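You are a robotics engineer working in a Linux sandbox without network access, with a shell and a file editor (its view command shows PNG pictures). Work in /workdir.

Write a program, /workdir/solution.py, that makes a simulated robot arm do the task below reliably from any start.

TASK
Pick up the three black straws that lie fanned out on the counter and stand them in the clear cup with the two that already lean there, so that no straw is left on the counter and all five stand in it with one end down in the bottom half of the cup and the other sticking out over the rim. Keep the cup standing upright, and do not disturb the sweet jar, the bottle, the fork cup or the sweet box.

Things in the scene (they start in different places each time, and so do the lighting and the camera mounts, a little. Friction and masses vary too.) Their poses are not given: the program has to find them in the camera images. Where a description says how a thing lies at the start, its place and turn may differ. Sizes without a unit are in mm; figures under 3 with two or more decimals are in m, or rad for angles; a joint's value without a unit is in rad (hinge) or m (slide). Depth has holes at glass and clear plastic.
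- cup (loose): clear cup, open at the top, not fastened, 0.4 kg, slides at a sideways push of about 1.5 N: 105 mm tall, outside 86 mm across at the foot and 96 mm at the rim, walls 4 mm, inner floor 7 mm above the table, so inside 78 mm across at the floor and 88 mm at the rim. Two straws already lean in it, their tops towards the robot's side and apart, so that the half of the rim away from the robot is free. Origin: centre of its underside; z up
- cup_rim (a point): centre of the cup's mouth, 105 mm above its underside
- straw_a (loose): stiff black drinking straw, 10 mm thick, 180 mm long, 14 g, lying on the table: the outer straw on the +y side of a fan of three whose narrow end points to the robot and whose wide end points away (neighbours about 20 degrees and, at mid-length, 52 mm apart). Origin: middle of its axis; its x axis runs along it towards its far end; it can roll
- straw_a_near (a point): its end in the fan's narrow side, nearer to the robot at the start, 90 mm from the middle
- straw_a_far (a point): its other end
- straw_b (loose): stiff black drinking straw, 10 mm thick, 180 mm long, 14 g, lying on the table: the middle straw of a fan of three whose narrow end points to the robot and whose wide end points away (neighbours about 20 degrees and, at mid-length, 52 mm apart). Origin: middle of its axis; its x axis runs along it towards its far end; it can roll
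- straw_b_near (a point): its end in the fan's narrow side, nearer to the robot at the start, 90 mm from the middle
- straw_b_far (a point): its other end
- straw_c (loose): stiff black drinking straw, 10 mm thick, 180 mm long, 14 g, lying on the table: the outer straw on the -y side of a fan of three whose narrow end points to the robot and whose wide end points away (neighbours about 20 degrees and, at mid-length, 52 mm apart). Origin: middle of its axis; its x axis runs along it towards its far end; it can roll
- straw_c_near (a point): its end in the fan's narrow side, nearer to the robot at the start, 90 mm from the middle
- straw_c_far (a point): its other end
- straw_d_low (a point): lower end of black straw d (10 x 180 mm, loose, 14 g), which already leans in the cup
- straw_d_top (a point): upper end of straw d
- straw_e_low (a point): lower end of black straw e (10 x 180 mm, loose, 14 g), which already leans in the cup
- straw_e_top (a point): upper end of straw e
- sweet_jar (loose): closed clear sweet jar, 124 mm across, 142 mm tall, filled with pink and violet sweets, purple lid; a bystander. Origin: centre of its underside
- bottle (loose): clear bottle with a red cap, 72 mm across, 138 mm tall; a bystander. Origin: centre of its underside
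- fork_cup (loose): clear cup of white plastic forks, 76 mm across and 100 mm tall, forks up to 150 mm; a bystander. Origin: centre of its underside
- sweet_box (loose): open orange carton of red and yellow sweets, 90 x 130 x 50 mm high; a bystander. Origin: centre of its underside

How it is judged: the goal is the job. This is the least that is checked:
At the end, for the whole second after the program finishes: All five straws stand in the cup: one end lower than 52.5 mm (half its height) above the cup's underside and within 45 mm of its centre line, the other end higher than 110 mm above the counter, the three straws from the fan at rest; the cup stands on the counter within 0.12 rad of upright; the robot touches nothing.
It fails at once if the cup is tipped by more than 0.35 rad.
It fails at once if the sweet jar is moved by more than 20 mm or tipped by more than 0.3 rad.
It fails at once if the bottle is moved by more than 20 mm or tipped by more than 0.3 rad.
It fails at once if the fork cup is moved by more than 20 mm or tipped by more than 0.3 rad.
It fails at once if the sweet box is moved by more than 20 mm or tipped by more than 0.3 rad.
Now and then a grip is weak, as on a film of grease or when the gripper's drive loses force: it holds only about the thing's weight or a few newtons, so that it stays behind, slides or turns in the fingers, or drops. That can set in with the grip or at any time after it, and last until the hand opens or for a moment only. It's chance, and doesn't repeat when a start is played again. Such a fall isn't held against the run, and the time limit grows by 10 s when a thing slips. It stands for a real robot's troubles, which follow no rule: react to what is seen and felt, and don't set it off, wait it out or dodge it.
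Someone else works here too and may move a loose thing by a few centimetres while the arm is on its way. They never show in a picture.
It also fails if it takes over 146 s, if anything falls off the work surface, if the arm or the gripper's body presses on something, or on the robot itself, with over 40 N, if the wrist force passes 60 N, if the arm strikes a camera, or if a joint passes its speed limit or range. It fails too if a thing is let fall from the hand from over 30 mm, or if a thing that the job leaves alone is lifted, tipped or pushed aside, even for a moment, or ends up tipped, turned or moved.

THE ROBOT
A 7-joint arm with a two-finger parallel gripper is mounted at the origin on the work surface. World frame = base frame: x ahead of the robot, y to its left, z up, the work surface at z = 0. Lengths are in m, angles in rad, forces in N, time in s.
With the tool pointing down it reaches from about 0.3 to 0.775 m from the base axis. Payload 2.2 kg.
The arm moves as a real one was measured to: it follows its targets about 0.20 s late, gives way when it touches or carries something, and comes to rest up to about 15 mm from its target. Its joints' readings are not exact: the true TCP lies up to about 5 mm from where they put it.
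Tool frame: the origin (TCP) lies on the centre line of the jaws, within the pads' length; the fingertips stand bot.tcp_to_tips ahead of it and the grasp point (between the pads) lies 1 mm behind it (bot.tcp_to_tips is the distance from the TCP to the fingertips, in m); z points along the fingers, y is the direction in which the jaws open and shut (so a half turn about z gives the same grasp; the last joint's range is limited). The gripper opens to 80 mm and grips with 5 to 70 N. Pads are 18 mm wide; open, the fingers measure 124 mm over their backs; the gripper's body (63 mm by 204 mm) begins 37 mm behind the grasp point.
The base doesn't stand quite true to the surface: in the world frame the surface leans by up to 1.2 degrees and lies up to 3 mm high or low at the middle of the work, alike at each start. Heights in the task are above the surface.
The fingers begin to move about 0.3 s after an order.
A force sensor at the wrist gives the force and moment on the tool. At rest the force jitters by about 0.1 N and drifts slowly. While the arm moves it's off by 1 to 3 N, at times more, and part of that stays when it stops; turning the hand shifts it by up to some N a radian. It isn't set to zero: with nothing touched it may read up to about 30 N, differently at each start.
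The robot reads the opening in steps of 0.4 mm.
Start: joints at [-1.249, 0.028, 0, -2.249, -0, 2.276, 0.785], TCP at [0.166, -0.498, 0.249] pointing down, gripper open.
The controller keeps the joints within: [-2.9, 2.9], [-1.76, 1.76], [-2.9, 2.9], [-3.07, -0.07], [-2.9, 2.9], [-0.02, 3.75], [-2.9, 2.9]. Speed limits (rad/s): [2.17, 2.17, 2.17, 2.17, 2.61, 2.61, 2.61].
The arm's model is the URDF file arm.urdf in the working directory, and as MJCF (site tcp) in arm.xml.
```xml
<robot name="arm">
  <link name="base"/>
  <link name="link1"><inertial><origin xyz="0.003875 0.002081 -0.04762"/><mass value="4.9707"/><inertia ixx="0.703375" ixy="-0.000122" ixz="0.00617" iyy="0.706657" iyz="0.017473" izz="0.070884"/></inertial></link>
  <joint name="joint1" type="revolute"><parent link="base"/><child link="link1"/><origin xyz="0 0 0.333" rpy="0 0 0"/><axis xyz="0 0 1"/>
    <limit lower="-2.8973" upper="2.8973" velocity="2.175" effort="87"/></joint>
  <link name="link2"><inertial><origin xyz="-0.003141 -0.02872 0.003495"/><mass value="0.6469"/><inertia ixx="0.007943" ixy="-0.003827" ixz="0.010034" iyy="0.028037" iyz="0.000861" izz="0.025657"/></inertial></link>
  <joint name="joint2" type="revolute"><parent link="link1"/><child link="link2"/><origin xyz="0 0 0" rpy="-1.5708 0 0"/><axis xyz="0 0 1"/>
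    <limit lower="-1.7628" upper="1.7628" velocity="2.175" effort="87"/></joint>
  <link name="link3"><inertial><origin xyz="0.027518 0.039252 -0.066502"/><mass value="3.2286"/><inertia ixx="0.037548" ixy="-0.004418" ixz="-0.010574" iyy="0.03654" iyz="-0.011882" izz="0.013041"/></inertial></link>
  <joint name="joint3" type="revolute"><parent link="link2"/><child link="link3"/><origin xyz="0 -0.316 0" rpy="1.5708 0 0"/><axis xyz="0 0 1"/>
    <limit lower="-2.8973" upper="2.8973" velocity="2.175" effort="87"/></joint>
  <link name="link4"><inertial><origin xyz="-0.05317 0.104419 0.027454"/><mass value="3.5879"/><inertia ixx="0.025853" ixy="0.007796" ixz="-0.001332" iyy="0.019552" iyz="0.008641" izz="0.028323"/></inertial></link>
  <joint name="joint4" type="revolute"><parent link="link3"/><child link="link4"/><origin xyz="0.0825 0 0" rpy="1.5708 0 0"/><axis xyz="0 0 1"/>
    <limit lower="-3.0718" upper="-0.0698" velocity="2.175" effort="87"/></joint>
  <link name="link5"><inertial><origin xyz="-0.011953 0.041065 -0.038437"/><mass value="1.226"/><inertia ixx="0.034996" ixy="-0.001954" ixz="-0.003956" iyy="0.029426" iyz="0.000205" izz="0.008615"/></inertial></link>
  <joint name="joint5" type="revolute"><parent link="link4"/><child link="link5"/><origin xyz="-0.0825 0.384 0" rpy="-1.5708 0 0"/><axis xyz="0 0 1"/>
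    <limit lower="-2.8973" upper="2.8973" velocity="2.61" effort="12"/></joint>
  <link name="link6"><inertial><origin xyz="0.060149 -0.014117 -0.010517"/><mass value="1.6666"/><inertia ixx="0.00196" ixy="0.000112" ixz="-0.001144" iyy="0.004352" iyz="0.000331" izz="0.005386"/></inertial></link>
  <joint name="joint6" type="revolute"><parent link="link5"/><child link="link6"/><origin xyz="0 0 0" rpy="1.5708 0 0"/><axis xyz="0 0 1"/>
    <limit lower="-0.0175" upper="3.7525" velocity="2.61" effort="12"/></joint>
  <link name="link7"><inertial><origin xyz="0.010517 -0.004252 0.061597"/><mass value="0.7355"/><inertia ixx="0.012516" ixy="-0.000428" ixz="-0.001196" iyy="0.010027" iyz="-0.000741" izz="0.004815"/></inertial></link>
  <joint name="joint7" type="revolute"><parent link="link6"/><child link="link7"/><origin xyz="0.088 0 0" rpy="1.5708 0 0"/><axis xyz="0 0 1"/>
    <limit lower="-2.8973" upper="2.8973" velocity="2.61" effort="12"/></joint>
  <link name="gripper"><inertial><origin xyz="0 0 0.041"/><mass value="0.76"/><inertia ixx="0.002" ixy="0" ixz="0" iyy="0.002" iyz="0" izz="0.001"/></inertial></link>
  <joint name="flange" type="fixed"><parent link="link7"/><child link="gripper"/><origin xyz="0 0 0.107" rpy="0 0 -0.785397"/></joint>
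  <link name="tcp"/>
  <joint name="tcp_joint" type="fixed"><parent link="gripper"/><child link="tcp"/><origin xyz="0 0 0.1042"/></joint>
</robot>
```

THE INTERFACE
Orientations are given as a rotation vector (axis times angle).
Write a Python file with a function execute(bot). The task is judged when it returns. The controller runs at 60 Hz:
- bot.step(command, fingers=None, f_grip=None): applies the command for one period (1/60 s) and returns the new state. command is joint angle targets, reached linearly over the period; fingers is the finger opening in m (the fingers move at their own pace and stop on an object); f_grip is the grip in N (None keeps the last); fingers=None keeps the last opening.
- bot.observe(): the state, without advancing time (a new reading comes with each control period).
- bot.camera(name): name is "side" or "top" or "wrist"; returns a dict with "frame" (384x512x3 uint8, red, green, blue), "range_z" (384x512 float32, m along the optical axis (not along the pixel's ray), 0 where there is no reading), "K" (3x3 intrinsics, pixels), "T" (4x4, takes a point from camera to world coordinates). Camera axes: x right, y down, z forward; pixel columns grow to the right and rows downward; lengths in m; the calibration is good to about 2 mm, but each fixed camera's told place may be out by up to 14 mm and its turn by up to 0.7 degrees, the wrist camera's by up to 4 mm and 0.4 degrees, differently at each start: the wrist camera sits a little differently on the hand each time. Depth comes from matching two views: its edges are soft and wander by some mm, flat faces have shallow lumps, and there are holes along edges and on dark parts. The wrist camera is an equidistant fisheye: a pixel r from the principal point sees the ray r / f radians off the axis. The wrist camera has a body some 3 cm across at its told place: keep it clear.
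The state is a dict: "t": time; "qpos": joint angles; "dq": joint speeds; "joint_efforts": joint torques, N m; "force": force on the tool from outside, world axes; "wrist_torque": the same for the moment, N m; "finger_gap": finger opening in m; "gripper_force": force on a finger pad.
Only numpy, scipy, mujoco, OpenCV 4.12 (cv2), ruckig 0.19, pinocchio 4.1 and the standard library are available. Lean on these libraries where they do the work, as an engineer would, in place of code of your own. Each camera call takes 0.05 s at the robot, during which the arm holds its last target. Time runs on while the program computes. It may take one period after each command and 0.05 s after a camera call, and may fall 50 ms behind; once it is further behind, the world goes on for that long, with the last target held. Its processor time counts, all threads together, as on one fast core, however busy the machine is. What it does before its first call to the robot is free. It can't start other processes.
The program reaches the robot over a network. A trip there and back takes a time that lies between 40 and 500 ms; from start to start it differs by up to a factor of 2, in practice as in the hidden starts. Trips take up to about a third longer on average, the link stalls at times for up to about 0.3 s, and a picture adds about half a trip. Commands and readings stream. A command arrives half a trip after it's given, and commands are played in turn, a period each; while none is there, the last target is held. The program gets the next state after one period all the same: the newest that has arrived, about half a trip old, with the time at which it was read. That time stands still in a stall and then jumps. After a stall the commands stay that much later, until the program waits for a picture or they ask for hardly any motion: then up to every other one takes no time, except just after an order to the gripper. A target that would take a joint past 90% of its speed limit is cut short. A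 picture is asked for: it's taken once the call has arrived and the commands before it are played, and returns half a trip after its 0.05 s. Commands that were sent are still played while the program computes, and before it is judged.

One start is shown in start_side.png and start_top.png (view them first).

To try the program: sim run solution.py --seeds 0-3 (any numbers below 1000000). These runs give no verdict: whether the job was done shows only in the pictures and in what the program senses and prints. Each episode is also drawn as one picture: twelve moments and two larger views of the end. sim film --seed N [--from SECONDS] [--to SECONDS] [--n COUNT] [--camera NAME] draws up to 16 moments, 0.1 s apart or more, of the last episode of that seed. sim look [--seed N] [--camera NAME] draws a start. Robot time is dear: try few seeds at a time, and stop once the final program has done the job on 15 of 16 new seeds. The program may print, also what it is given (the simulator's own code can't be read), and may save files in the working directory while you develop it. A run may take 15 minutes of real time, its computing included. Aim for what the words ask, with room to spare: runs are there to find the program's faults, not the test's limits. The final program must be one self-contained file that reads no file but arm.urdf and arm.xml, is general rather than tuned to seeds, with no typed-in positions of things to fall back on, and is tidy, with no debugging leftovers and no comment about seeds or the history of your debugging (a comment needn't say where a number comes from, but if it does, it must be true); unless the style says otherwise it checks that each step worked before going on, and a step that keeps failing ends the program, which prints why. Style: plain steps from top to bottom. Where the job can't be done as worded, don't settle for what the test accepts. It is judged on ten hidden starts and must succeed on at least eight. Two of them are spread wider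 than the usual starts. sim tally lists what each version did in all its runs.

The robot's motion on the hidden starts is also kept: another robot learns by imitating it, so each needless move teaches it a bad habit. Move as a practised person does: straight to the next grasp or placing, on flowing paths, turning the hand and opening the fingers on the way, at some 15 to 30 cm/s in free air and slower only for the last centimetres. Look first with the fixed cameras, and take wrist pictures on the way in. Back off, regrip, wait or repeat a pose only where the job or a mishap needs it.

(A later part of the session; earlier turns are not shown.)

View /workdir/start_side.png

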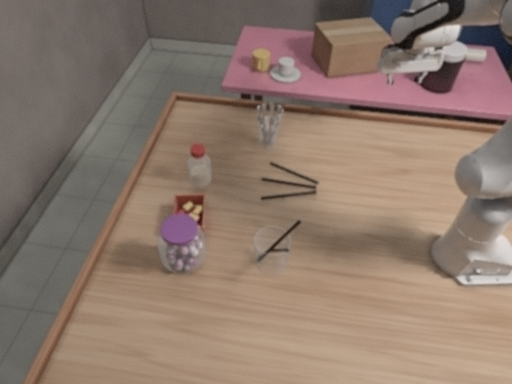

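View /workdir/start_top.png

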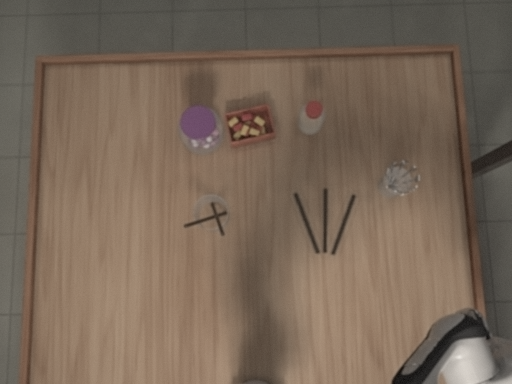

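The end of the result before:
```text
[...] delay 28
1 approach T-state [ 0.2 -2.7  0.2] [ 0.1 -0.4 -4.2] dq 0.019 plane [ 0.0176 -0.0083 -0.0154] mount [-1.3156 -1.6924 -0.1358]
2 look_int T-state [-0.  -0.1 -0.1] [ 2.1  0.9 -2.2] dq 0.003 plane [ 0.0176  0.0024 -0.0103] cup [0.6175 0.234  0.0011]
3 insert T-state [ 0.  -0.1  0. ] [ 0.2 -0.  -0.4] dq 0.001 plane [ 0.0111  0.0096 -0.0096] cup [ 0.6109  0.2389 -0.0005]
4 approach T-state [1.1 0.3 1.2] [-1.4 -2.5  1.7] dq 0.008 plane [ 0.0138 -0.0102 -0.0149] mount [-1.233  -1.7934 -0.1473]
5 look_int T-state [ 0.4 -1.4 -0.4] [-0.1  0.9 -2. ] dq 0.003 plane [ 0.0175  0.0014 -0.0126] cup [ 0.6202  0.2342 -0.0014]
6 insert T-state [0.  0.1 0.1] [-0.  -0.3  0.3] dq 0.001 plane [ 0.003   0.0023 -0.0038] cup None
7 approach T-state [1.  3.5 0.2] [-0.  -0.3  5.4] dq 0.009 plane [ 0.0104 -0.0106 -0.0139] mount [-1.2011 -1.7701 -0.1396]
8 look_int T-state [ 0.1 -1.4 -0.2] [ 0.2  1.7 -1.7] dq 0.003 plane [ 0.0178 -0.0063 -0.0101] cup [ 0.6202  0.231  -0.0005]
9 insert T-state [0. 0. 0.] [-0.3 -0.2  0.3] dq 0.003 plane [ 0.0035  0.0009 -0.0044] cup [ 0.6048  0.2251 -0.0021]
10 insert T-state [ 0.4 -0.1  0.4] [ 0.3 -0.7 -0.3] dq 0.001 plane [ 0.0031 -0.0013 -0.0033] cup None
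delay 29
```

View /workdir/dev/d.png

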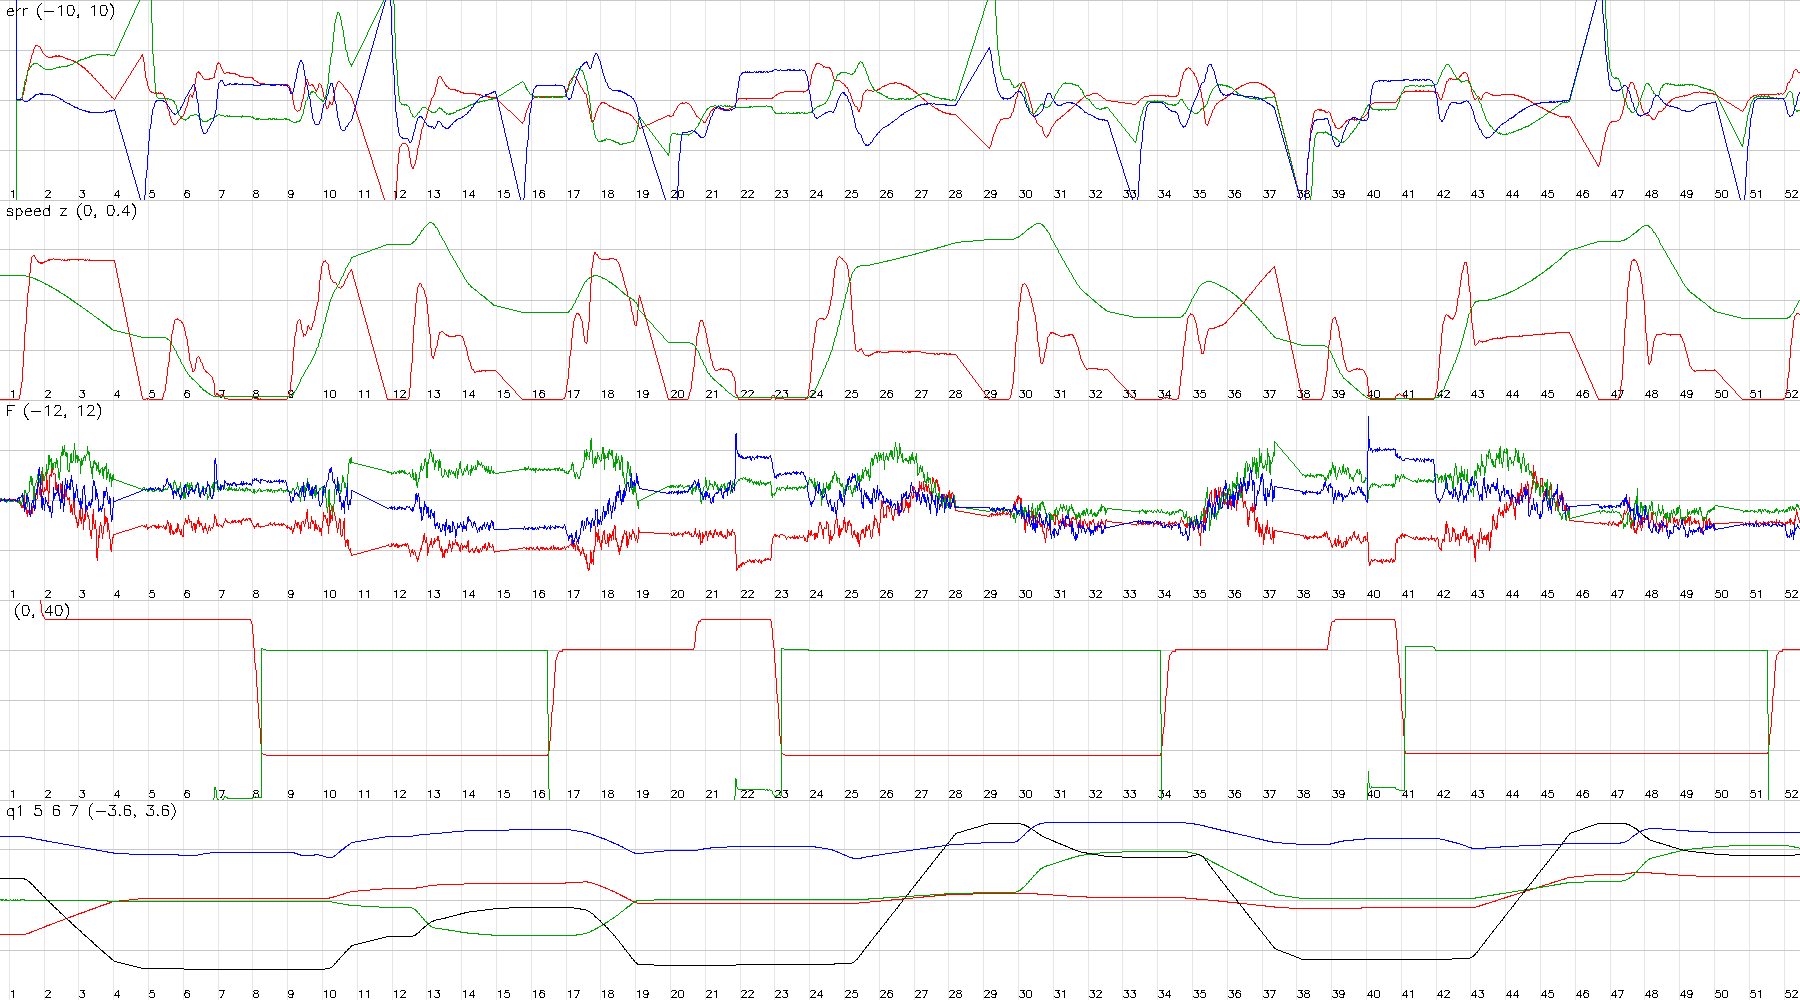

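```bash
cd /workdir; cat > dev/c.py <<'E'
import sys; sys.path.insert(0,'.');sys.path.insert(0,'dev')
from v import *
G=[pickle.load(open(f,'rb')) for f in sorted(glob.glob('data/g*'))]
d=G[0];p,R=forward(d['s']['qpos']);T=np.eye(4);T[:3,:3]=R;T[:3,3]=p;X=np.linalg.inv(d['wrist']['T'])@T
for f,g in (('data/r18314804.pkl',G[0]),('data/r18315019.pkl',G[3])):
  L=pickle.load(open(f,'rb'));obs=[];mount=None
  for i,(n,s,st,w) in enumerate([('wrist',g['wrist'],g['s'],'start')]+L['shots']):
    if n!='wrist':continue
    Tt=s['T']@X;p,R=Tt[:3,3],Tt[:3,:3];v=View(s,True)
    if mount is None: mount=mount_error((v.points[v.valid]-p)@R,st['finger_gap']);print(mount)
    v.shift(-R@mount);cup=None
    if w in('look_into_cup','insert'):
        ev=[e for e in L['ev'] if e[2]>i-1];ev=ev[0] if ev else L['ev'][-1];cup=find_cup(v,ev[3],.03)
    obs.append((w,st['qpos'],p,R,v.plane.copy(),cup))
  fixed=[View(g[n]).plane for n in('top','side')]
  def twist(o,at):
    J=jacobian(o[1]);W=np.hstack([J[3:],o[3]]);V=np.hstack([J[:3],np.zeros((3,3))])-pin.skew(at-o[2])@W;return V,W
  def solve(obs):
    A=[np.diag(1/np.array([.003]*4+[.01]*3+[.004]*3+[.01,.01,.01]))];b=[np.zeros(13)]
    for pl in fixed: a=np.zeros((2,13));a[0,10]=a[1,11]=1/.005;A.append(a);b.append(pl[:2]/.005)
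    for o in obs:
        at=np.append(o[2][:2],0);V,W=twist(o,at);pl=o[4]
        a=np.zeros((3,13));a[0,:10]=W[1];a[1,:10]=-W[0];a[2,:10]=-V[2];a[0,10]=a[1,11]=1;a[2,10:]=[at[0]-.55,at[1],1]
        w=1/np.array([.0015,.0015,.001]);A.append(a*w[:,None]);b.append(np.array([pl[0],pl[1],pl[:2]@at[:2]+pl[2]])*w)
    A=np.vstack(A);b=np.concatenate(b);x=np.linalg.lstsq(A,b,rcond=None)[0];return x,(A@x-b)[17:].reshape(-1,3)
  for n in(3,4,len(obs)):
    x,r=solve(obs[:n]);print(n,(x*1000).round(1),'res',r.std(0))
    print('   ',[((o[5]+twist(o,o[5])[0]@x[:10])*1000).round(1).tolist() for o in obs if o[5] is not None])
  print('raw',[((o[5])*1000).round(1).tolist() for o in obs if o[5] is not None])
E
python dev/c.py
```

```text
[-0.0015  0.0025 -0.0013]
3 [ 0.   0.2  1.8 -0.9 11.1 -9.8 -8.8 -6.1  3.4 -1.4  1.6  8.3 -3.2] res [0.1029 0.176  0.5876]
    [[624.5, -120.0, -3.3], [621.9, -120.8, -4.1], [627.3, -121.1, -3.7], [622.9, -120.7, -3.3]]
4 [ 0.  -0.1  2.2 -1.1 11.8 -9.6 -7.2 -6.   2.8 -1.1  2.1  8.4 -3. ] res [0.405  0.2397 0.5004]
    [[624.8, -119.4, -3.2], [622.2, -120.3, -4.0], [627.4, -120.3, -3.5], [623.3, -120.5, -3.1]]
11 [ 0.  -1.1  2.3 -4.9 11.5 -7.6 -8.8 -6.8  2.8 -1.4  1.8  9.3 -4.5] res [1.0002 0.5515 1.0689]
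    [[624.0, -119.3, -4.3], [620.8, -119.9, -4.7], [626.7, -120.4, -4.4], [622.3, -119.9, -4.3]]
raw [[629.1, -126.6, -1.0], [624.8, -120.4, -2.7], [631.7, -127.3, -3.5], [627.1, -127.5, -1.1]]
[-0.0014 -0.0017 -0.0001]
3 [  0.    0.5   1.   -1.   12.6 -10.2  -8.4  -3.6   3.2  -1.3   1.1   9.8  -4.4] res [0.1614 0.1447 0.14  ]
    [[609.4, 238.8, -2.0], [608.6, 238.4, -2.6], [610.1, 237.4, -2.2], [611.3, 236.2, -1.4], [602.8, 229.4, -3.7]]
4 [ 0.   0.7  2.2 -1.6 11.9 -8.7 -7.  -2.9  3.5 -1.1  1.6  8.9 -4.9] res [0.079  0.3174 0.327 ]
    [[609.3, 239.5, -2.2], [607.9, 239.6, -3.1], [610.3, 237.9, -2.5], [611.4, 236.3, -2.0], [601.9, 229.4, -4.2]]
11 [ 0.  -3.4  1.7 -4.5 12.  -9.5 -8.2 -3.   3.3 -1.4  2.4  8.8 -3.8] res [0.5629 0.7952 0.5975]
    [[608.5, 238.9, -1.3], [607.7, 238.8, -1.7], [609.8, 237.4, -1.2], [610.6, 236.4, -0.9], [601.8, 229.4, -3.0]]
raw [[617.2, 236.1, 0.7], [611.0, 240.8, -1.6], [618.3, 233.4, -1.9], [618.2, 230.7, -1.0], [603.1, 225.4, -3.4]]
```

```bash
cd /workdir; cat > dev/t.py <<'E'
import sys; sys.path.insert(0,'.');sys.path.insert(0,'dev')
from v import *
G=[pickle.load(open(f,'rb')) for f in sorted(glob.glob('data/g*'))]
d=G[0];p,R=forward(d['s']['qpos']);T=np.eye(4);T[:3,:3]=R;T[:3,3]=p;X=np.linalg.inv(d['wrist']['T'])@T
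ims=[]
for f,m in (('data/r18314804.pkl',[-.0014,.0022,-.0012]),('data/r18315019.pkl',[-.0013,-.0017,-.0001])):
  L=pickle.load(open(f,'rb'))
  for i in(2,3,5,6,8,9):
    s=L['shots'][i][1];Tt=s['T']@X;p,R=Tt[:3,3],Tt[:3,:3];v=View(s,True);v.shift(-R@m)
    h=find_held(v,p,R,.163);P=(v.points[v.valid]-p)@R;Q=P[(np.abs(P[:,1])<.003)&(np.linalg.norm(P,axis=1)<.13)]
    dr=unit(h[1]-h[0]);dist=line_distance(Q,h[:1],dr[None])[0];al=np.sort((Q@dr)[dist<.007]);B=P[(np.abs(P[:,1])<.009)&(P@dr>.03)&(line_distance(P,h[:1],dr[None])[0]<.008)]
    print(i,al[[0,5,15,30]]*1000,'y',B[:,1].mean()*1000)
    im=np.full((330,500,3),255,'u1')
    for k in range(-50,60,10):cv2.line(im,(250+k*4,0),(250+k*4,330),(220,220,220));cv2.line(im,(0,200+k*4),(500,200+k*4),(220,220,220))
    for a in Q*4000:cv2.circle(im,(int(250+a[0]),int(200+a[2])),0,(0,0,0))
    cv2.line(im,*[(int(250+a[0]),int(200+a[2])) for a in h*4000],(0,0,255));ims.append(im)
cv2.imwrite('dev/d.png',np.vstack([np.hstack(ims[i:i+4]) for i in(0,4,8)]))
E
python dev/t.py
```

View /workdir/dev/d.png

```text
2 [-22.7247 -16.5729 -15.9803 -15.1986] y 0.25862765884111066
3 [-19.941  -16.5253 -15.7063 -15.0542] y 0.2962498983446598
5 [-20.3425 -17.8868 -15.4354 -14.0722] y 0.2448848283530358
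6 [-23.111  -20.0993 -16.2154 -14.3555] y 0.44457150865470857
8 [-18.9642 -16.9018 -13.8543 -13.0199] y -0.5913590085017212
9 [-19.0981 -15.0412 -13.8683 -13.0019] y -0.5552206180033163
2 [-21.7669 -14.2992 -13.5664 -13.0201] y 0.2647842407821984
3 [-15.5606 -13.8836 -13.4722 -12.7896] y 0.27696779220919204
5 [-18.6182 -14.9388 -14.0844 -13.3045] y 0.3338990576286007
6 [-17.5947 -15.5248 -14.0477 -13.2367] y 0.3364540663721566
8 [-19.3963 -15.181  -13.2167 -12.3973] y 0.31941773708064763
9 [-18.9767 -16.5873 -12.9561 -12.0143] y -0.24593668875207272
```

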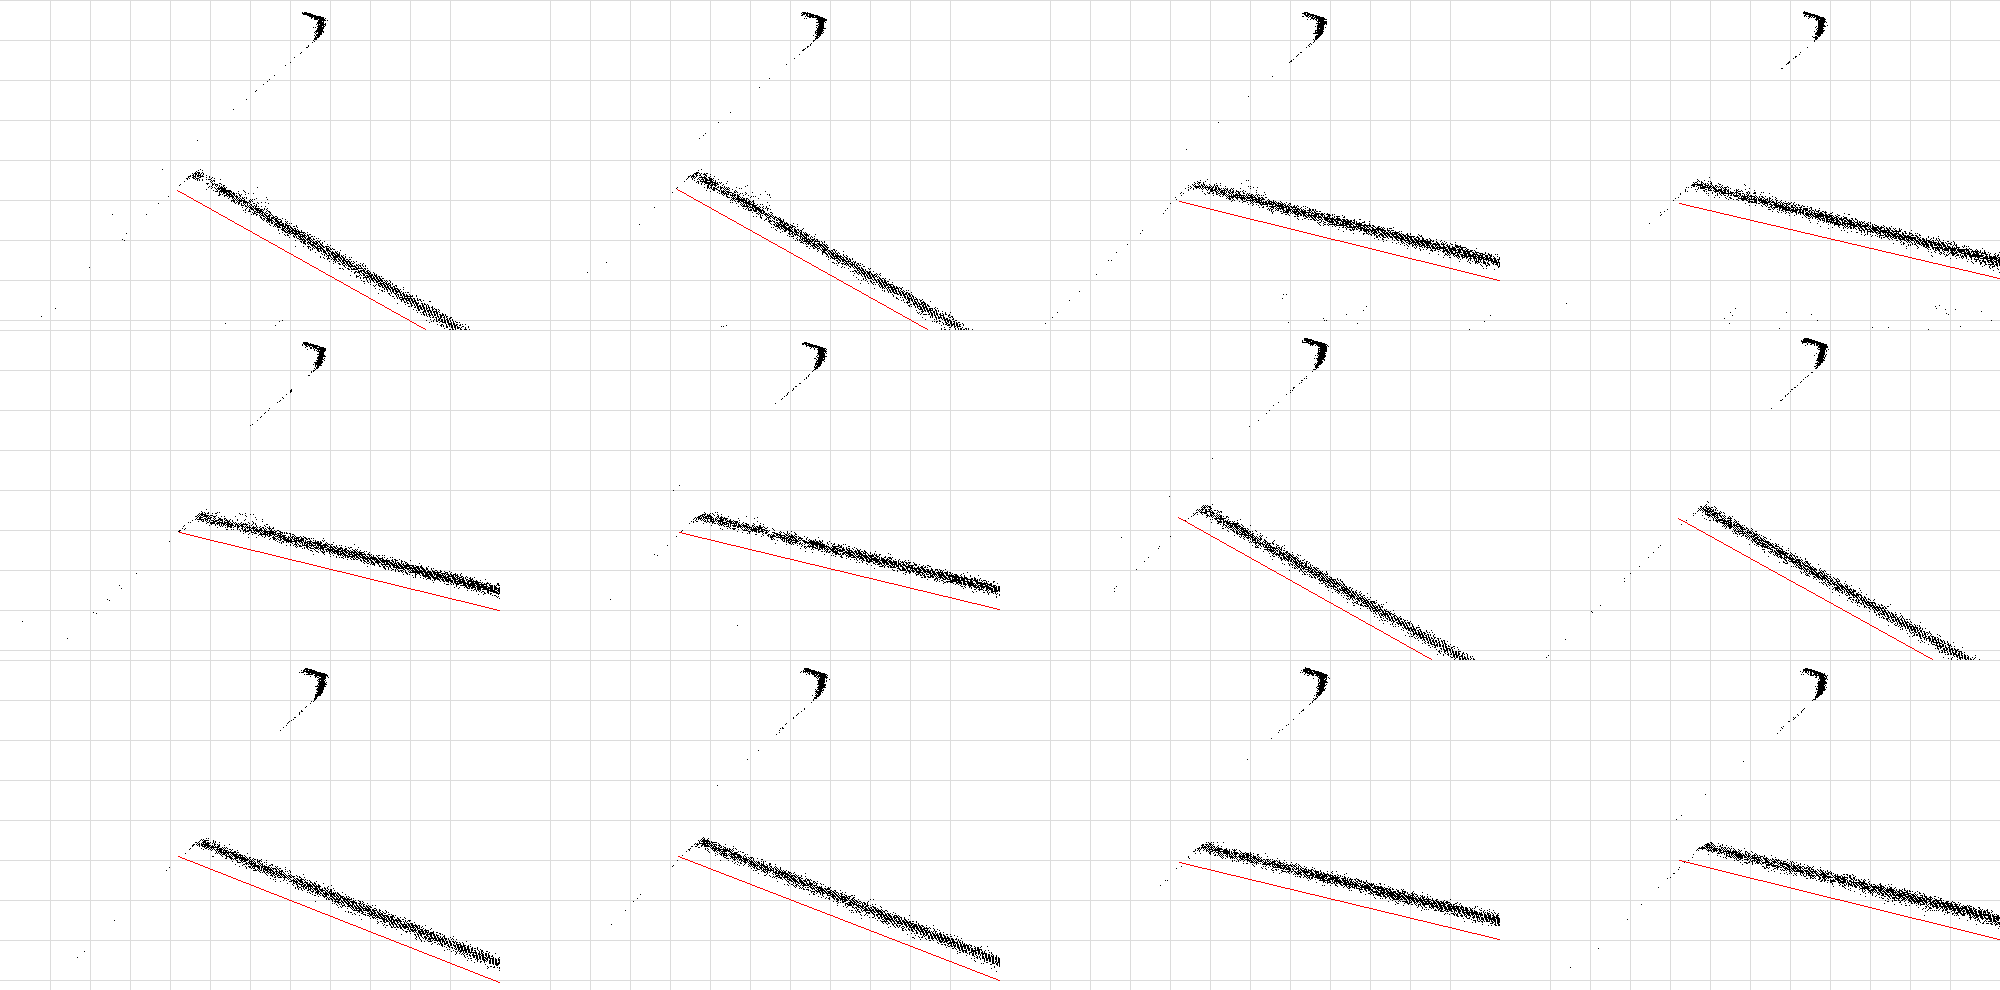

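```bash
cd /workdir; python - <<'E'
s=open('solution.py').read()
def rep(a,b):
    global s
    assert s.count(a)==1,(s.count(a),a)
    s=s.replace(a,b)
def between(a,b,new):
    global s
    i=s.index(a);j=s.index(b,i) if b else len(s);s=s[:i]+new+s[j:]
rep("OPENING, GRIP = 0.036, 30.0","OPENING, RELEASE_OPENING, GRIP = 0.036, 0.030, 15.0")
rep("MAX_FAILURES = 6","MAX_MISHAPS = 8")
rep('''        self.opening, self.grip = None, GRIP
''','''        self.offsets = np.zeros(7)   # true joint angles less their readings
        self.opening = None
        self.home = self.q
        self.exit = None             # the pose by which to leave a tight place
''')
rep('''    def pose(self):
        return forward(self.state["qpos"])
''','''    @property
    def joints(self):
        return self.state["qpos"] + self.offsets

    def pose(self):
        return forward(self.joints)

    def set_offsets(self, offsets):
        self.q, self.offsets = self.q + offsets - self.offsets, offsets
        self.recent = deque([self.q], maxlen=self.recent.maxlen)
''')
rep('np.array(self.recent) - self.state["qpos"]','np.array(self.recent) - self.joints')
rep('''np.clip(q + np.linalg.solve(stiffness, torque),
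                         MODEL.lowerPositionLimit + 0.02, MODEL.upperPositionLimit - 0.02)''','''np.clip(q - self.offsets + np.linalg.solve(stiffness, torque),
                         MODEL.lowerPositionLimit + 0.03, MODEL.upperPositionLimit - 0.03)''')
rep("self.opening, self.grip)","self.opening, GRIP)")
between("    def hold(","    def move(",'''    def hold(self, seconds, until=lambda: False):
        for _ in range(round(seconds / DT)):
            if until():
                break
            self.tick(self.q, learn=False)

    def way_out(self):
        """Joint waypoints out of the tight place the hand is in, if any."""
        if self.exit is None or forward(self.q)[0][2] > self.exit[0][2]:
            return []
        return straight(self.q, *self.exit) or []

''')
between("    def shift(","    def heights_behind","")
between("        if fisheye:   # drop","    def heights_behind",'''        if fisheye:   # drop the soft edges, whose depth lies between a thing and its background
            box = np.ones((3, 3), np.uint8)
            self.crisp = self.valid & (cv2.dilate(depth, box) - cv2.erode(np.where(self.valid, depth, 9), box) < 0.015)
            self.black &= self.crisp

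''')
rep("def find_cup(view, guess, search):","def find_cup(view, guess, search, sectors=8):")
rep('''from the outline of its hole in the depth picture, or None."""''','''from the outline of its hole in the depth picture.

    None unless the outline fits in at least so many of the 16 sectors around the cup.
    """''')
rep("(np.pi / 8)))) < 8:","(np.pi / 8)))) < sectors:")
between("def find_held(","    def align(",'''def find_held(view, pos, rot):
    """The straw in the fingers as (tail, tip) in the tool frame, or None."""
    local = (view.points - pos) @ rot
    reach = np.linalg.norm(local, axis=-1)
    between_jaws = view.crisp & (np.abs(local[..., 1]) < 0.0035) & (reach < 0.18) & (local[..., 2] > -0.03)
    lines = []
    for segment in fit_segments((view.straw_points(between_jaws & (reach > 0.018)) - pos) @ rot, 0.025, limit=3):
        direction = unit((segment[1] - segment[0]) * [1, 0, 1])
        direction *= np.sign(direction @ segment.mean(axis=0))
        lines.append(((segment[0] - (segment[0] @ direction) * direction) * [1, 0, 1], direction))
    if not lines:
        return None
    origin, direction = min(lines, key=lambda line: np.linalg.norm(line[0]))
    skin = local[between_jaws]
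    skin = skin[line_distance(skin, origin[None], direction[None])[0] < 0.007]
    if np.linalg.norm(origin) > 0.015 or len(skin) < 50:
        return None
    tail = 0.001 - np.sort(skin @ direction)[10]
    if tail > 0.021:   # it runs on behind the gripper's body: better press the tip down than let it fall
        tail = 0.033
    return origin + np.outer([-tail, STRAW_LENGTH - tail], direction)


class WristCamera:
    """Calibrated wrist pictures.

    The pads show where the camera sits on the hand. The counter, which must come out as the same
    plane from every posture, shows the joints' reading errors and the turn of the camera.
    """

    # Expected sizes of the unknowns: seven joint offsets, the camera's turn, the plane's slopes and height.
    SPREAD = np.array([0.003] * 4 + [0.01] * 3 + [0.004] * 3 + [0.007, 0.007, 0.05])

    def __init__(self, arm, slopes):
        self.arm = arm
        self.rows = list(np.diag(1 / self.SPREAD))
        self.values = list(np.concatenate([np.zeros(10), slopes, [0]]) / self.SPREAD)
        shot = arm.picture("wrist")
        hand = pin.SE3(*arm.pose()[::-1]).homogeneous
        self.told = np.linalg.inv(hand) @ shot["T"]
        view = View({**shot, "T": shot["T"]}, fisheye=True)
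        self.mount = self.told.copy()
        self.mount[:3, 3] -= mount_error((view.points[view.valid] - hand[:3, 3]) @ hand[:3, :3], arm.gap)
        self.calibrate(shot)

    def calibrate(self, shot):
        """Learn from a picture. Returns the corrected poses of the hand and the camera at its time."""
        hand = shot["T"] @ np.linalg.inv(self.told)
        pos, rot = hand[:3, 3], hand[:3, :3]
        plane = View({**shot, "T": hand @ self.mount}, fisheye=True).plane
        jac = jacobian(self.arm.state["qpos"])
        turn = np.hstack([jac[3:], rot])
        rise = np.append(jac[2], np.zeros(3))
        if np.abs(plane[:2]).max() < 0.05:
            self.rows += [np.append(turn[1], [1, 0, 0]) / 0.0015, np.append(-turn[0], [0, 1, 0]) / 0.0015,
                          np.append(-rise, [pos[0], pos[1], 1]) / 0.001]
            self.values += [plane[0] / 0.0015, plane[1] / 0.0015, (plane[:2] @ pos[:2] + plane[2]) / 0.001]
        errors = np.linalg.lstsq(np.array(self.rows), np.array(self.values), rcond=None)[0]
        self.arm.set_offsets(errors[:7])
        pos, rot = pos + jac[:3] @ errors[:7], pin.exp3(jac[3:] @ errors[:7]) @ rot
        return pos, rot, pin.SE3(rot @ pin.exp3(errors[7:10]), pos).homogeneous @ self.mount

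    def look(self):
        """A view, with the tool's position and rotation when it was taken."""
        shot = self.arm.picture("wrist")
        pos, rot, camera = self.calibrate(shot)
        return View({**shot, "T": camera}, fisheye=True), pos, rot


class Scene:
    """What is known about the counter: the cup, the standing and the loose straws, the bystanders."""

    def __init__(self, arm):
        self.arm = arm
        self.offset = None    # the top camera's error, as measured by the wrist camera
        top = View(arm.picture("top"))
        self.wrist = WristCamera(arm, top.plane[:2])
        tops = top.points[top.black & (top.heights > 0.07) & (top.heights < 0.19)][:2000]
        if len(tops) == 0:
            raise Mishap("no straws are seen standing in a cup")
        crowd = np.sum(np.linalg.norm(tops[:, None] - tops, axis=2) < 0.08, axis=1)
        self.cup = find_cup(top, np.median(tops[crowd > 0.6 * crowd.max()], axis=0), 0.08)
        if self.cup is None:
            raise Mishap("the cup is not seen")
        level = self.cup[2] * UP
        self.bystanders = find_bystanders(top, self.cup)
        self.standing = [straw - level for straw in find_standing(top, self.cup)]
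        self.loose = [straw - top.on_counter(straw) * UP for straw in find_loose(top, self.cup)]
        self.cup = self.cup - level

    def look_for_straws(self):
        """Update the loose straws from a wrist picture, and return those it shows."""
        view, pos, rot = self.wrist.look()
        local = (view.points - pos) @ rot
        seen = find_loose(view, self.cup, ignore=(local[..., 2] < 0.02) & (np.abs(local[..., 0]) < 0.04))
        self.align(seen)
        pairs = sorted((mismatch(new, old), i, j) for i, new in enumerate(seen) for j, old in enumerate(self.loose))
        same = {}
        for distance, i, j in pairs:
            if distance < 0.07 and i not in same and j not in same.values():
                same[i] = j
        self.loose = seen + [old for j, old in enumerate(self.loose) if j not in same.values()]
        return seen

    def look_at_cup(self, view, ignore=False):
        cup = find_cup(view, self.cup, 0.075)
        if cup is None:
            raise Mishap("the cup is not in view")
        self.cup, self.standing = cup, find_standing(view, cup, ignore)

    def forget(self, straw):
        self.loose = [other for other in self.loose if mismatch(other, straw) > 0.004]

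''')
rep('View({**shot, "T": shot["T"]}, fisheye=True)','View(shot, fisheye=True)')
rep("if self.offset is None and seen:","if self.offset is None and seen and self.loose:")
rep("return np.vstack([self.bystanders, self.cup_points()])","return np.vstack([self.bystanders, self.cup_points(), OWN_BASE])")
rep("TAIL = 0.017 ","TAIL = 0.016 ")
rep("ARM_BALLS = [",'''LOOKOUT_HEIGHT = 0.34    # of the tool, for a look into the cup
OWN_BASE = np.array([0.12 * heading(a) + z * UP for a in np.arange(-2, 2.1, 0.25) for z in np.arange(0, 0.4, 0.04)])
ARM_BALLS = [''')
rep("np.radians([30, 22, 14, 5])","np.radians([35, 29, 22, 14, 5])")
rep("shortfall(pitch, np.radians(30), np.radians(12)) + shortfall(gap, 0.035, 0.009)","shortfall(pitch, np.radians(36), np.radians(12)) + shortfall(gap, 0.032, 0.008)")
rep("def insertion_options(scene, held):","def insertion_options(scene, held, plumb):")
between("    # A straw that is let go already","    along = unit(held",'''    # A straw let go already leaning has less far to topple, but one that is loose in the fingers hangs plumb.
    lean = np.arccos(-downs[:, 2])
    line_cost = shortfall(room, 0.009, 0.003)
    line_cost += (lean / np.radians(3)) ** 2 if plumb else shortfall(lean, np.radians(18), np.radians(10))

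''')
rep("cup_points, 0.03) - STRAW_RADIUS, 0.018, 0.005)","cup_points, RELEASE_OPENING), 0.021, 0.005)")
between("def choose_insertion(","    if best is None:\n        raise Mishap(\"no way",'''def choose_insertion(scene, held, plumb, q_now, starts):
    """The best (start, legs) into the cup; starts(bearing) lists the postures it may begin from."""
    obstacles = np.vstack([scene.bystanders, OWN_BASE])
    best, best_cost = None, np.inf
    for cost, bearing, pos, rot in insertion_options(scene, held, plumb):
        if cost > best_cost - 1.5:
            break
        for start in starts(bearing):
            legs = insertion_legs(start, pos, rot, held)
            if legs is not None:
                entry, end = legs[0][-1], legs[-1][-1]
                gap = clearance(end, obstacles, RELEASE_OPENING)
                total = (cost + 1.5 * (effort(q_now, start) + effort(start, end))
                         + max(awkwardness(entry), awkwardness(end)) + shortfall(gap, 0.032, 0.008))
                if gap > 0.008 and total < best_cost:
                    best, best_cost = (start, legs), total
''')
between("def cup_lookouts(",None,'''def cup_lookouts(scene, bearing, pos_now):
    """Postures above the cup, a little to one side so that the held straw does not hide it."""
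    rot = pitched(heading(bearing), np.radians(-15))
    side = rot[:, 1] * np.copysign(0.07, rot[:, 1] @ (pos_now - scene.cup))
    return postures(scene.cup + LOOKOUT_HEIGHT * UP + side + 0.01 * heading(bearing), rot)


# ---------------------------------------------------------------- the steps

def holding(arm):
    return 0.005 < arm.gap < 0.014


def check_holding(arm):
    if not holding(arm):
        raise Mishap("the straw slipped out of the fingers")


def travel(arm, scene, goal, held=None):
    """Leave the present place and flow on to a posture; stop if the held straw is lost."""
    way_out = arm.way_out()
    onward = route(([arm.q] + way_out)[-1], goal, scene.obstacles(), OPENING, held)
    if arm.move((way_out, NEAR_SPEED), (onward, FREE_SPEED), stop_if=lambda: held is not None and not holding(arm)):
        arm.exit = None


def approach_straw(arm, scene):
    """Go to just above the best straw and look again. Returns the corrected grasp and the legs to it."""
    grasp, lookout = choose_grasp(arm.q, scene)
    arm.opening = RELEASE_OPENING if arm.exit else grasp.opening
    travel(arm, scene, lookout)
    seen = scene.look_for_straws()
    options = [(cost + 60 * np.linalg.norm(option.pos - grasp.pos), option)
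               for cost, option in grasp_options(seen, scene) if option.rot[:, 1] @ grasp.rot[:, 1] > 0.6]
    for _, option in sorted(options, key=lambda option: option[0]):
        above = straight(arm.q, option.pos + 0.04 * option.back, option.rot)
        down = above and straight(above[-1], option.pos - 0.0015 * UP, option.rot)
        if down and clearance(down[-1], scene.obstacles(), option.opening) > 0.004:
            return option, [(above, NEAR_SPEED), (down, LAST_SPEED)]
    if not any(mismatch(straw, grasp.straw) < 0.07 for straw in seen):
        scene.loose = [straw for straw in scene.loose if mismatch(straw, grasp.straw) > 0.045]
    raise Mishap("the straw does not lie where it can be taken from here")


def pinch(arm, scene, grasp, legs):
    """Set the fingertips on the counter astride the straw and close them. Returns the straw as held."""
    arm.opening, arm.exit = grasp.opening, (grasp.pos + 0.7 * APPROACH * grasp.back, grasp.rot)
    arm.move(*legs)
    arm.opening = 0.0
    arm.hold(2.5, until=lambda: arm.gap < 0.004 or holding(arm) and arm.state["gripper_force"] > 0.5 * GRIP)
    pos, rot = arm.pose()
    if not holding(arm) or pos[2] > grasp.pos[2] + 0.004:
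        arm.opening = grasp.opening
        arm.hold(0.5)
        raise Mishap("the fingers did not close round the straw")
    scene.forget(grasp.straw)
    return (grasp.straw - grasp.pos) @ grasp.rot


def carry(arm, scene, held, plumb):
    """Take the straw to above the cup, turning it towards upright on the way."""
    pos = forward(arm.q)[0]
    lookout, _ = choose_insertion(scene, held, plumb, arm.q, lambda bearing: cup_lookouts(scene, bearing, pos))
    travel(arm, scene, lookout, held)
    check_holding(arm)


def look_into_cup(arm, scene):
    """Measure the cup and the straws in it. Returns the straw as it now lies in the fingers."""
    view, pos, rot = scene.wrist.look()
    check_holding(arm)
    held = find_held(view, pos, rot)
    if held is None:
        raise Mishap("the held straw is not in view")
    scene.look_at_cup(view, ignore=(np.abs((view.points - pos) @ rot[:, 1]) < 0.009) & (view.heights > 0.16))
    return held


def insert(arm, scene, held, plumb):
    """Slide the straw down to the cup's floor and check that it is there. Returns it, low end first."""
    _, (over, into, down) = choose_insertion(scene, held, plumb, arm.q, lambda bearing: [arm.q])
    arm.exit = forward(over[-1])
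    arm.move((over, FREE_SPEED), (into, 0.13), (down, LAST_SPEED), stop_if=lambda: not holding(arm))
    view, pos, rot = scene.wrist.look()
    check_holding(arm)
    seen = find_held(view, pos, rot)
    tail, tip = pos + (held if seen is None else seen) @ rot.T
    cup = find_cup(view, scene.cup, 0.05, sectors=5)
    if cup is not None and np.linalg.norm(cup - scene.cup) > 0.015:
        scene.cup = cup
    mouth = tip + (tail - tip) * (scene.cup[2] + CUP_HEIGHT - tip[2]) / (tail - tip)[2]
    if np.linalg.norm(np.array([tip, mouth])[:, :2] - scene.cup[:2], axis=1).max() > CUP_RIM_RADIUS:
        raise Mishap("the straw is not inside the cup")
    if tip[2] > scene.cup[2] + CUP_FLOOR + 0.014:
        raise Mishap("the straw did not get down to the cup's floor")
    return np.array([tip, tail])


def release(arm, scene, straw):
    """Open the fingers and let the straw settle against the rim."""
    arm.opening = RELEASE_OPENING
    arm.hold(2.0, until=lambda: arm.gap > 0.014)
    if holding(arm):
        raise Mishap("the fingers did not open")
    lean = unit((straw[1] - straw[0]) * [1, 1, 0] + 1e-6)
    scene.standing.append(straw[0] + np.outer([0, STRAW_LENGTH], unit(0.7 * lean + UP)))
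    pos, rot = forward(arm.q)
    for step in (-0.05 * rot[:, 2] + 0.03 * UP, 0.05 * UP):
        if straight(arm.q, pos + step, rot):
            arm.exit = (pos + step, rot)
            break


def has_turned(held, before):
    return unit(held[1] - held[0]) @ unit(before[1] - before[0]) < np.cos(np.radians(8))


def stand_one_straw(arm, scene):
    grasp, legs = approach_straw(arm, scene)
    held = as_pinched = pinch(arm, scene, grasp, legs)
    for tries_left in (2, 1, 0):
        try:
            carry(arm, scene, held, has_turned(held, as_pinched))
            held = look_into_cup(arm, scene)
            straw = insert(arm, scene, held, has_turned(held, as_pinched))
            return release(arm, scene, straw)
        except Mishap as mishap:
            if not (holding(arm) and tries_left):
                raise
            print(f"Trying the cup again: {mishap}.")


def count_standing(arm, scene):
    """Withdraw to above the cup and count the straws in it."""
    pos, rot = forward(arm.q)
    bearing = np.arctan2(-rot[0, 1], rot[1, 1]) + np.pi
    lookouts = [q for turn in (0, -0.5, 0.5, -1, 1) for q in cup_lookouts(scene, bearing + turn, pos)]
    if not lookouts:
        raise Mishap("the cup cannot be looked into")
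    travel(arm, scene, min(lookouts, key=lambda q: effort(arm.q, q)))
    scene.look_at_cup(scene.wrist.look()[0])
    return len(scene.standing)


def search(arm, scene, wanted):
    """Find straws that went astray: from where the arm is if possible, else with it out of the picture."""
    arm.opening = RELEASE_OPENING
    known = scene.loose
    scene.survey()
    scene.loose += [straw for straw in known if all(mismatch(straw, other) > 0.045 for other in scene.loose)]
    if len(scene.loose) < wanted:
        scene.look_for_straws()
    if len(scene.loose) < wanted:
        travel(arm, scene, arm.home)
        scene.survey()


def execute(bot):
    arm = Arm(bot)
    try:
        scene = Scene(arm)
    except Mishap as mishap:
        print(f"Stopping: {mishap}.")
        return
    to_do = LOOSE_COUNT
    for _ in range(MAX_MISHAPS):
        try:
            while to_do > 0:
                if len(scene.loose) < to_do:
                    search(arm, scene, to_do)
                    to_do = min(to_do, len(scene.loose))
                if to_do > 0:
                    stand_one_straw(arm, scene)
                    to_do -= 1
            standing = count_standing(arm, scene)
            scene.survey()
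            if standing < STRAW_COUNT and not scene.loose:
                travel(arm, scene, arm.home)
                scene.survey()
            to_do = len(scene.loose)
            if to_do == 0:
                print(f"Finished: no straw is seen on the counter, and {standing} are seen standing in the cup.")
                return
            raise Mishap("a straw still lies on the counter")
        except Mishap as mishap:
            if holding(arm):
                print(f"Stopping with a straw in hand: {mishap}.")
                return
            print(f"Mishap: {mishap}.")
    print("Stopping: too many mishaps.")
''')
rep("STRAW_LENGTH, STRAW_RADIUS, STRAW_COUNT = 0.180, 0.005, 5","STRAW_COUNT, LOOSE_COUNT = 5, 3\nSTRAW_LENGTH, STRAW_RADIUS = 0.180, 0.005")
rep("np.arctan2(-rot[0, 1], rot[1, 1]) + np.pi","np.arctan2(rot[0, 1], -rot[1, 1])")
rep('''        arm.opening = grasp.opening
        arm.hold(0.5)
''','''        arm.opening = grasp.opening
        arm.hold(2.0, until=lambda: arm.gap > 0.02)
''')
open('solution.py','w').write(s)

s=open('dev/wrap.py').read()
rep(''' off %s mount %s\'''',''' off %s dq %s\'''');rep("(scene.mount*1000).round(1)","(arm.offsets*1000).round(0)")
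rep("h=p+a[0]@R.T;","h=r[::-1];");s=s.replace("scene.standing[:-1]","scene.standing")
rep("for _n in('approach_straw','pinch','carry','look_into_cup','insert')","for _n in('approach_straw','pinch','carry','look_into_cup','insert','count_standing','search')")
rep("        if x: print","        if name=='count_standing': x='cup %s len %s'%(scene.cup,np.array([np.linalg.norm(s[1]-s[0]) for s in scene.standing]))\n        if name=='search': x=str(np.array(scene.loose).reshape(-1,6))\n        if x: print")
rep("r.ravel())\n        if name=='look","np.round([np.degrees(np.arctan2(*(r[1]-r[0])[[0,2]])),1000*np.linalg.norm(r[1])]))\n        if name=='look")
rep("len(scene.standing),r.ravel())","len(scene.standing),np.round([np.degrees(np.arctan2(*(r[1]-r[0])[[0,2]])),1000*np.linalg.norm(r[1])]))")
s=s.replace("_ex=execute","""_ca=WristCamera.calibrate
def _cal(self,shot):
    r=_ca(self,shot);_L.setdefault('cal',{})[len(_L['shots'])-1]=r;return r
WristCamera.calibrate=_cal
_fc=find_cup
def find_cup(v,g,s,sectors=8):
    r=_fc(v,g,s,sectors)
    if sectors!=8: print('        recheck',None if r is None else ((r-g)*1000).round(0))
    return r
_ex=execute""")
open('dev/wrap.py','w').write(s)
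s=open('dev/s.py').read()
rep("    v=View(","    if i in L['cal']: s={**s,'T':L['cal'][i][2]}\n    v=View(");rep("i==0","i<2")
open('dev/s.py','w').write(s)
s=open('dev/v2.py').read()
rep("def __init__(s,d):s.d=d","def __init__(s,d):s.d=d;s.state=d['s'];s.gap=.0803\n    def pose(s):return forward(s.state['qpos'])\n    def set_offsets(s,o):pass")
rep("choose_insertion(sc,held,lo","choose_insertion(sc,held,False,lo");rep("        q=straight(q,p-.06*R[:,2]+.03*UP,R)[-1]\n","")
open('dev/v2.py','w').write(s)
E
OMP_NUM_THREADS=1 python dev/v2.py
```

```text
data/g1799217042751.pkl [ 0.629 -0.121  0.   ] 3 2 900 3.3171179299999993
  grasp [0.575 0.286 0.012] pitch 36 far 1 gap 0.035 op 0.036 [ 0.411  1.     0.026 -1.016  0.085  1.396 -2.188] 
     ins bearing 103 tilt 36 lean 19 room 0.008 hand 0.027 by 0.048 [ 0.089  0.509 -0.225 -1.874 -0.791  2.424 -0.571] t 0.04 0.02 0.20
  grasp [0.544 0.133 0.013] pitch 21 far 1 gap 0.021 op 0.036 [ 0.112  0.563  0.033 -1.799  0.209  2.054 -1.875] 
     ins bearing 164 tilt 47 lean 21 room 0.006 hand 0.035 by 0.059 [ 0.314  0.6   -0.553 -2.169 -0.315  3.531 -1.806] t 0.02 0.01 0.17
  grasp [0.574 0.203 0.01 ] pitch 14 far 1 gap 0.040 op 0.036 [ 0.276  0.641  0.021 -1.664  0.104  2.073 -1.988] 
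     ins bearing -90 tilt 55 lean 21 room 0.006 hand 0.017 by 0.034 [-0.469  0.618  0.11  -1.717  0.833  1.781  1.566] t 0.03 0.02 0.19
data/g1799217045340.pkl [ 0.433 -0.296  0.   ] 3 2 912 1.780962378999999
  grasp [0.552 0.084 0.012] pitch 35 far 1 gap 0.067 op 0.036 [-0.111  0.739  0.077 -1.559  0.333  1.787 -1.826] 
     ins bearing 68 tilt 39 lean 18 room 0.008 hand 0.033 by 0.088 [-0.342  0.27  -0.113 -2.206 -0.924  2.277 -0.367] t 0.09 0.04 0.50
  grasp [0.611 0.221 0.013] pitch 20 far 1 gap 0.028 op 0.036 [ 0.269  0.89   0.027 -1.217  0.111  1.772 -2.017] 
     ins bearing -90 tilt 54 lean 14 room 0.007 hand 0.021 by 0.075 [-0.813  0.464 -0.013 -1.912  0.583  1.585  1.272] t 0.06 0.05 0.43
  grasp [0.455 0.206 0.013] pitch 22 far 0 gap 0.152 op 0.036 [ 1.049  0.228 -0.625 -2.513 -0.689  2.899  2.297] 
     ins bearing 15 tilt 57 lean 11 room 0.007 hand 0.020 by 0.055 [-0.396  0.619 -0.052 -1.668 -0.548  1.459  0.246] t 0.06 0.07 0.41
data/g1799217045511.pkl [0.465 0.228 0.   ] 3 3 933 0.40326986300000023
  grasp [ 0.569 -0.221  0.012] pitch 35 far 1 gap 0.019 op 0.036 [-0.254  0.782 -0.036 -1.413 -0.247  1.639 -2.754] 
     ins bearing 76 tilt 44 lean 11 room 0.008 hand 0.022 by 0.127 [ 0.618  0.456  0.013 -1.863 -0.461  1.671  0.318] t 0.11 0.03 0.38
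  grasp [ 0.421 -0.302  0.011] pitch 22 far 0 gap 0.122 op 0.036 [-0.84   0.245  0.22  -2.569  0.091  3.188  0.562] 
     ins bearing -13 tilt 56 lean 13 room 0.006 hand 0.021 by 0.120 [ 0.261  0.54   0.032 -1.787  0.415  1.438  1.253] t 0.10 0.05 0.33
  grasp [ 0.429 -0.278  0.013] pitch 21 far 0 gap 0.130 op 0.036 [-1.186  0.257  0.622 -2.557  0.375  3.104 -0.044] 
     ins bearing 44 tilt 46 lean 22 room 0.005 hand 0.020 by 0.128 [ 0.457  0.533  0.016 -1.752 -0.215  1.506  0.516] t 0.04 0.05 0.33
data/g1799217045620.pkl [0.597 0.258 0.   ] 3 2 989 0.325027596
  grasp [0.635 0.022 0.016] pitch 34 far 1 gap 0.034 op 0.036 [ 0.067  0.914 -0.015 -1.152 -0.055  1.485 -2.466] 
     ins bearing -147 tilt 29 lean 26 room 0.009 hand 0.020 by 0.076 [ 0.31   0.517  0.133 -2.003  0.163  3.019 -2.593] t 0.12 0.04 0.40
  grasp [ 0.644 -0.056  0.012] pitch 22 far 1 gap 0.029 op 0.036 [-0.098  0.773  0.006 -1.403  0.02   1.798 -2.302] 
     ins bearing 16 tilt 47 lean 21 room 0.006 hand 0.017 by 0.058 [ 0.351  1.016  0.026 -0.908  0.052  1.108  0.928] t 0.06 0.01 0.33
  grasp [ 0.62  -0.133  0.011] pitch 15 far 1 gap 0.028 op 0.036 [-0.257  0.736  0.016 -1.491  0.068  1.975 -2.103] 
     ins bearing 90 tilt 55 lean 21 room 0.003 hand 0.021 by 0.036 [ 0.687  0.881 -0.174 -1.268 -0.65   1.551 -0.056] t 0.06 0.03 0.24
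data/g1799217054940.pkl [ 0.524 -0.113  0.   ] 3 2 936 0.4304874219999988
  grasp [0.554 0.217 0.013] pitch 35 far 1 gap 0.032 op 0.036 [ 0.298  0.773  0.029 -1.421  0.135  1.595 -2.13 ] 
     ins bearing 84 tilt 41 lean 16 room 0.010 hand 0.031 by 0.091 [ 0.064  0.334 -0.11  -2.106 -0.863  2.17  -0.298] t 0.17 0.01 0.40
  grasp [0.539 0.287 0.014] pitch 35 far 1 gap 0.098 op 0.036 [ 0.461  0.832  0.012 -1.307  0.049  1.539 -2.268] 
     ins bearing 128 tilt 33 lean 23 room 0.006 hand 0.032 by 0.127 [ 0.015  0.252 -0.218 -2.29  -1.139  2.786 -0.797] t 0.07 0.01 0.41
  grasp [0.498 0.356 0.011] pitch 35 far 1 gap 0.124 op 0.036 [ 0.642  0.855 -0.009 -1.275 -0.036  1.515 -2.421] 
     ins bearing 31 tilt 39 lean 16 room 0.006 hand 0.023 by 0.105 [-0.072  0.459 -0.072 -1.85  -0.384  1.737  0.303] t 0.06 0.01 0.44
data/g1799217057142.pkl [0.486 0.094 0.   ] 3 2 945 0.3364496369999994
  grasp [ 0.623 -0.035  0.01 ] pitch 23 far 1 gap 0.022 op 0.036 [-0.011  0.712 -0.021 -1.519 -0.085  1.836 -2.562] 
     ins bearing 114 tilt 46 lean 25 room 0.008 hand 0.021 by 0.111 [ 0.454  0.279 -0.104 -2.238 -1.077  2.226 -0.281] t 0.11 0.01 0.44
  grasp [ 0.476 -0.097  0.011] pitch 22 far 0 gap 0.039 op 0.036 [-0.485  0.184  0.283 -2.672  0.074  3.224  0.588] 
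     ins bearing -44 tilt 55 lean 13 room 0.007 hand 0.023 by 0.123 [-0.012  0.408 -0.017 -2.009  0.591  1.591  1.295] t 0.11 0.06 0.40
  grasp [ 0.464 -0.044  0.011] pitch 35 far 0 gap 0.030 op 0.036 [-1.697  0.667  1.325 -2.853  0.423  3.395 -0.732] 
     ins bearing 61 tilt 42 lean 13 room 0.007 hand 0.023 by 0.123 [ 0.3    0.372 -0.002 -1.996 -0.49   1.764  0.292] t 0.05 0.20 0.43
data/g1799217057252.pkl [ 0.564 -0.151  0.   ] 3 2 958 0.3707065380000003
  grasp [0.581 0.251 0.014] pitch 34 far 1 gap 0.026 op 0.036 [ 0.441  0.913 -0.016 -1.16  -0.058  1.484 -2.469] 
     ins bearing 90 tilt 41 lean 14 room 0.009 hand 0.036 by 0.107 [ 0.019  0.357 -0.149 -2.081 -0.929  2.282 -0.221] t 0.15 0.05 0.42
  grasp [0.469 0.151 0.01 ] pitch 22 far 0 gap 0.142 op 0.036 [ 0.554  0.158 -0.219 -2.779  0.018  3.321  0.866] 
     ins bearing -134 tilt 42 lean 26 room 0.007 hand 0.022 by 0.118 [-0.364  0.343  0.092 -2.15   1.204  2.492  1.888] t 0.12 0.02 0.39
  grasp [0.476 0.131 0.012] pitch 21 far 0 gap 0.143 op 0.036 [ 0.979  0.238 -0.718 -2.615 -0.347  3.133  1.58 ] 
     ins bearing -14 tilt 52 lean 16 room 0.006 hand 0.018 by 0.108 [-0.246  0.811 -0.042 -1.288 -0.014  1.185  0.799] t 0.07 0.03 0.28
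data/g1799217057342.pkl [0.595 0.114 0.   ] 3 2 864 0.290512262
  grasp [ 0.585 -0.24   0.013] pitch 35 far 1 gap 0.045 op 0.036 [-0.487  0.89   0.046 -1.214  0.17   1.528 -2.035] 
     ins bearing 56 tilt 41 lean 15 room 0.008 hand 0.044 by 0.040 [ 0.351  0.718 -0.05  -1.423 -0.393  1.554  0.112] t 0.07 0.02 0.33
  grasp [ 0.506 -0.089  0.016] pitch 26 far 0 gap 0.074 op 0.026 [-0.464  0.198  0.259 -2.763 -0.017  3.409  0.678] 
     ins bearing -29 tilt 43 lean 18 room 0.009 hand 0.021 by 0.062 [ 0.019  0.644  0.06  -1.557  0.349  1.537  1.303] t 0.11 0.10 0.34
  grasp [ 0.491 -0.113  0.014] pitch 21 far 0 gap 0.084 op 0.036 [ 0.194  0.218 -0.425 -2.604 -0.182  3.166  1.204] 
     ins bearing 116 tilt 55 lean 16 room 0.008 hand 0.026 by 0.039 [ 0.457  0.512 -0.051 -1.895 -1.135  2.054 -0.253] t 0.07 0.09 0.34
```

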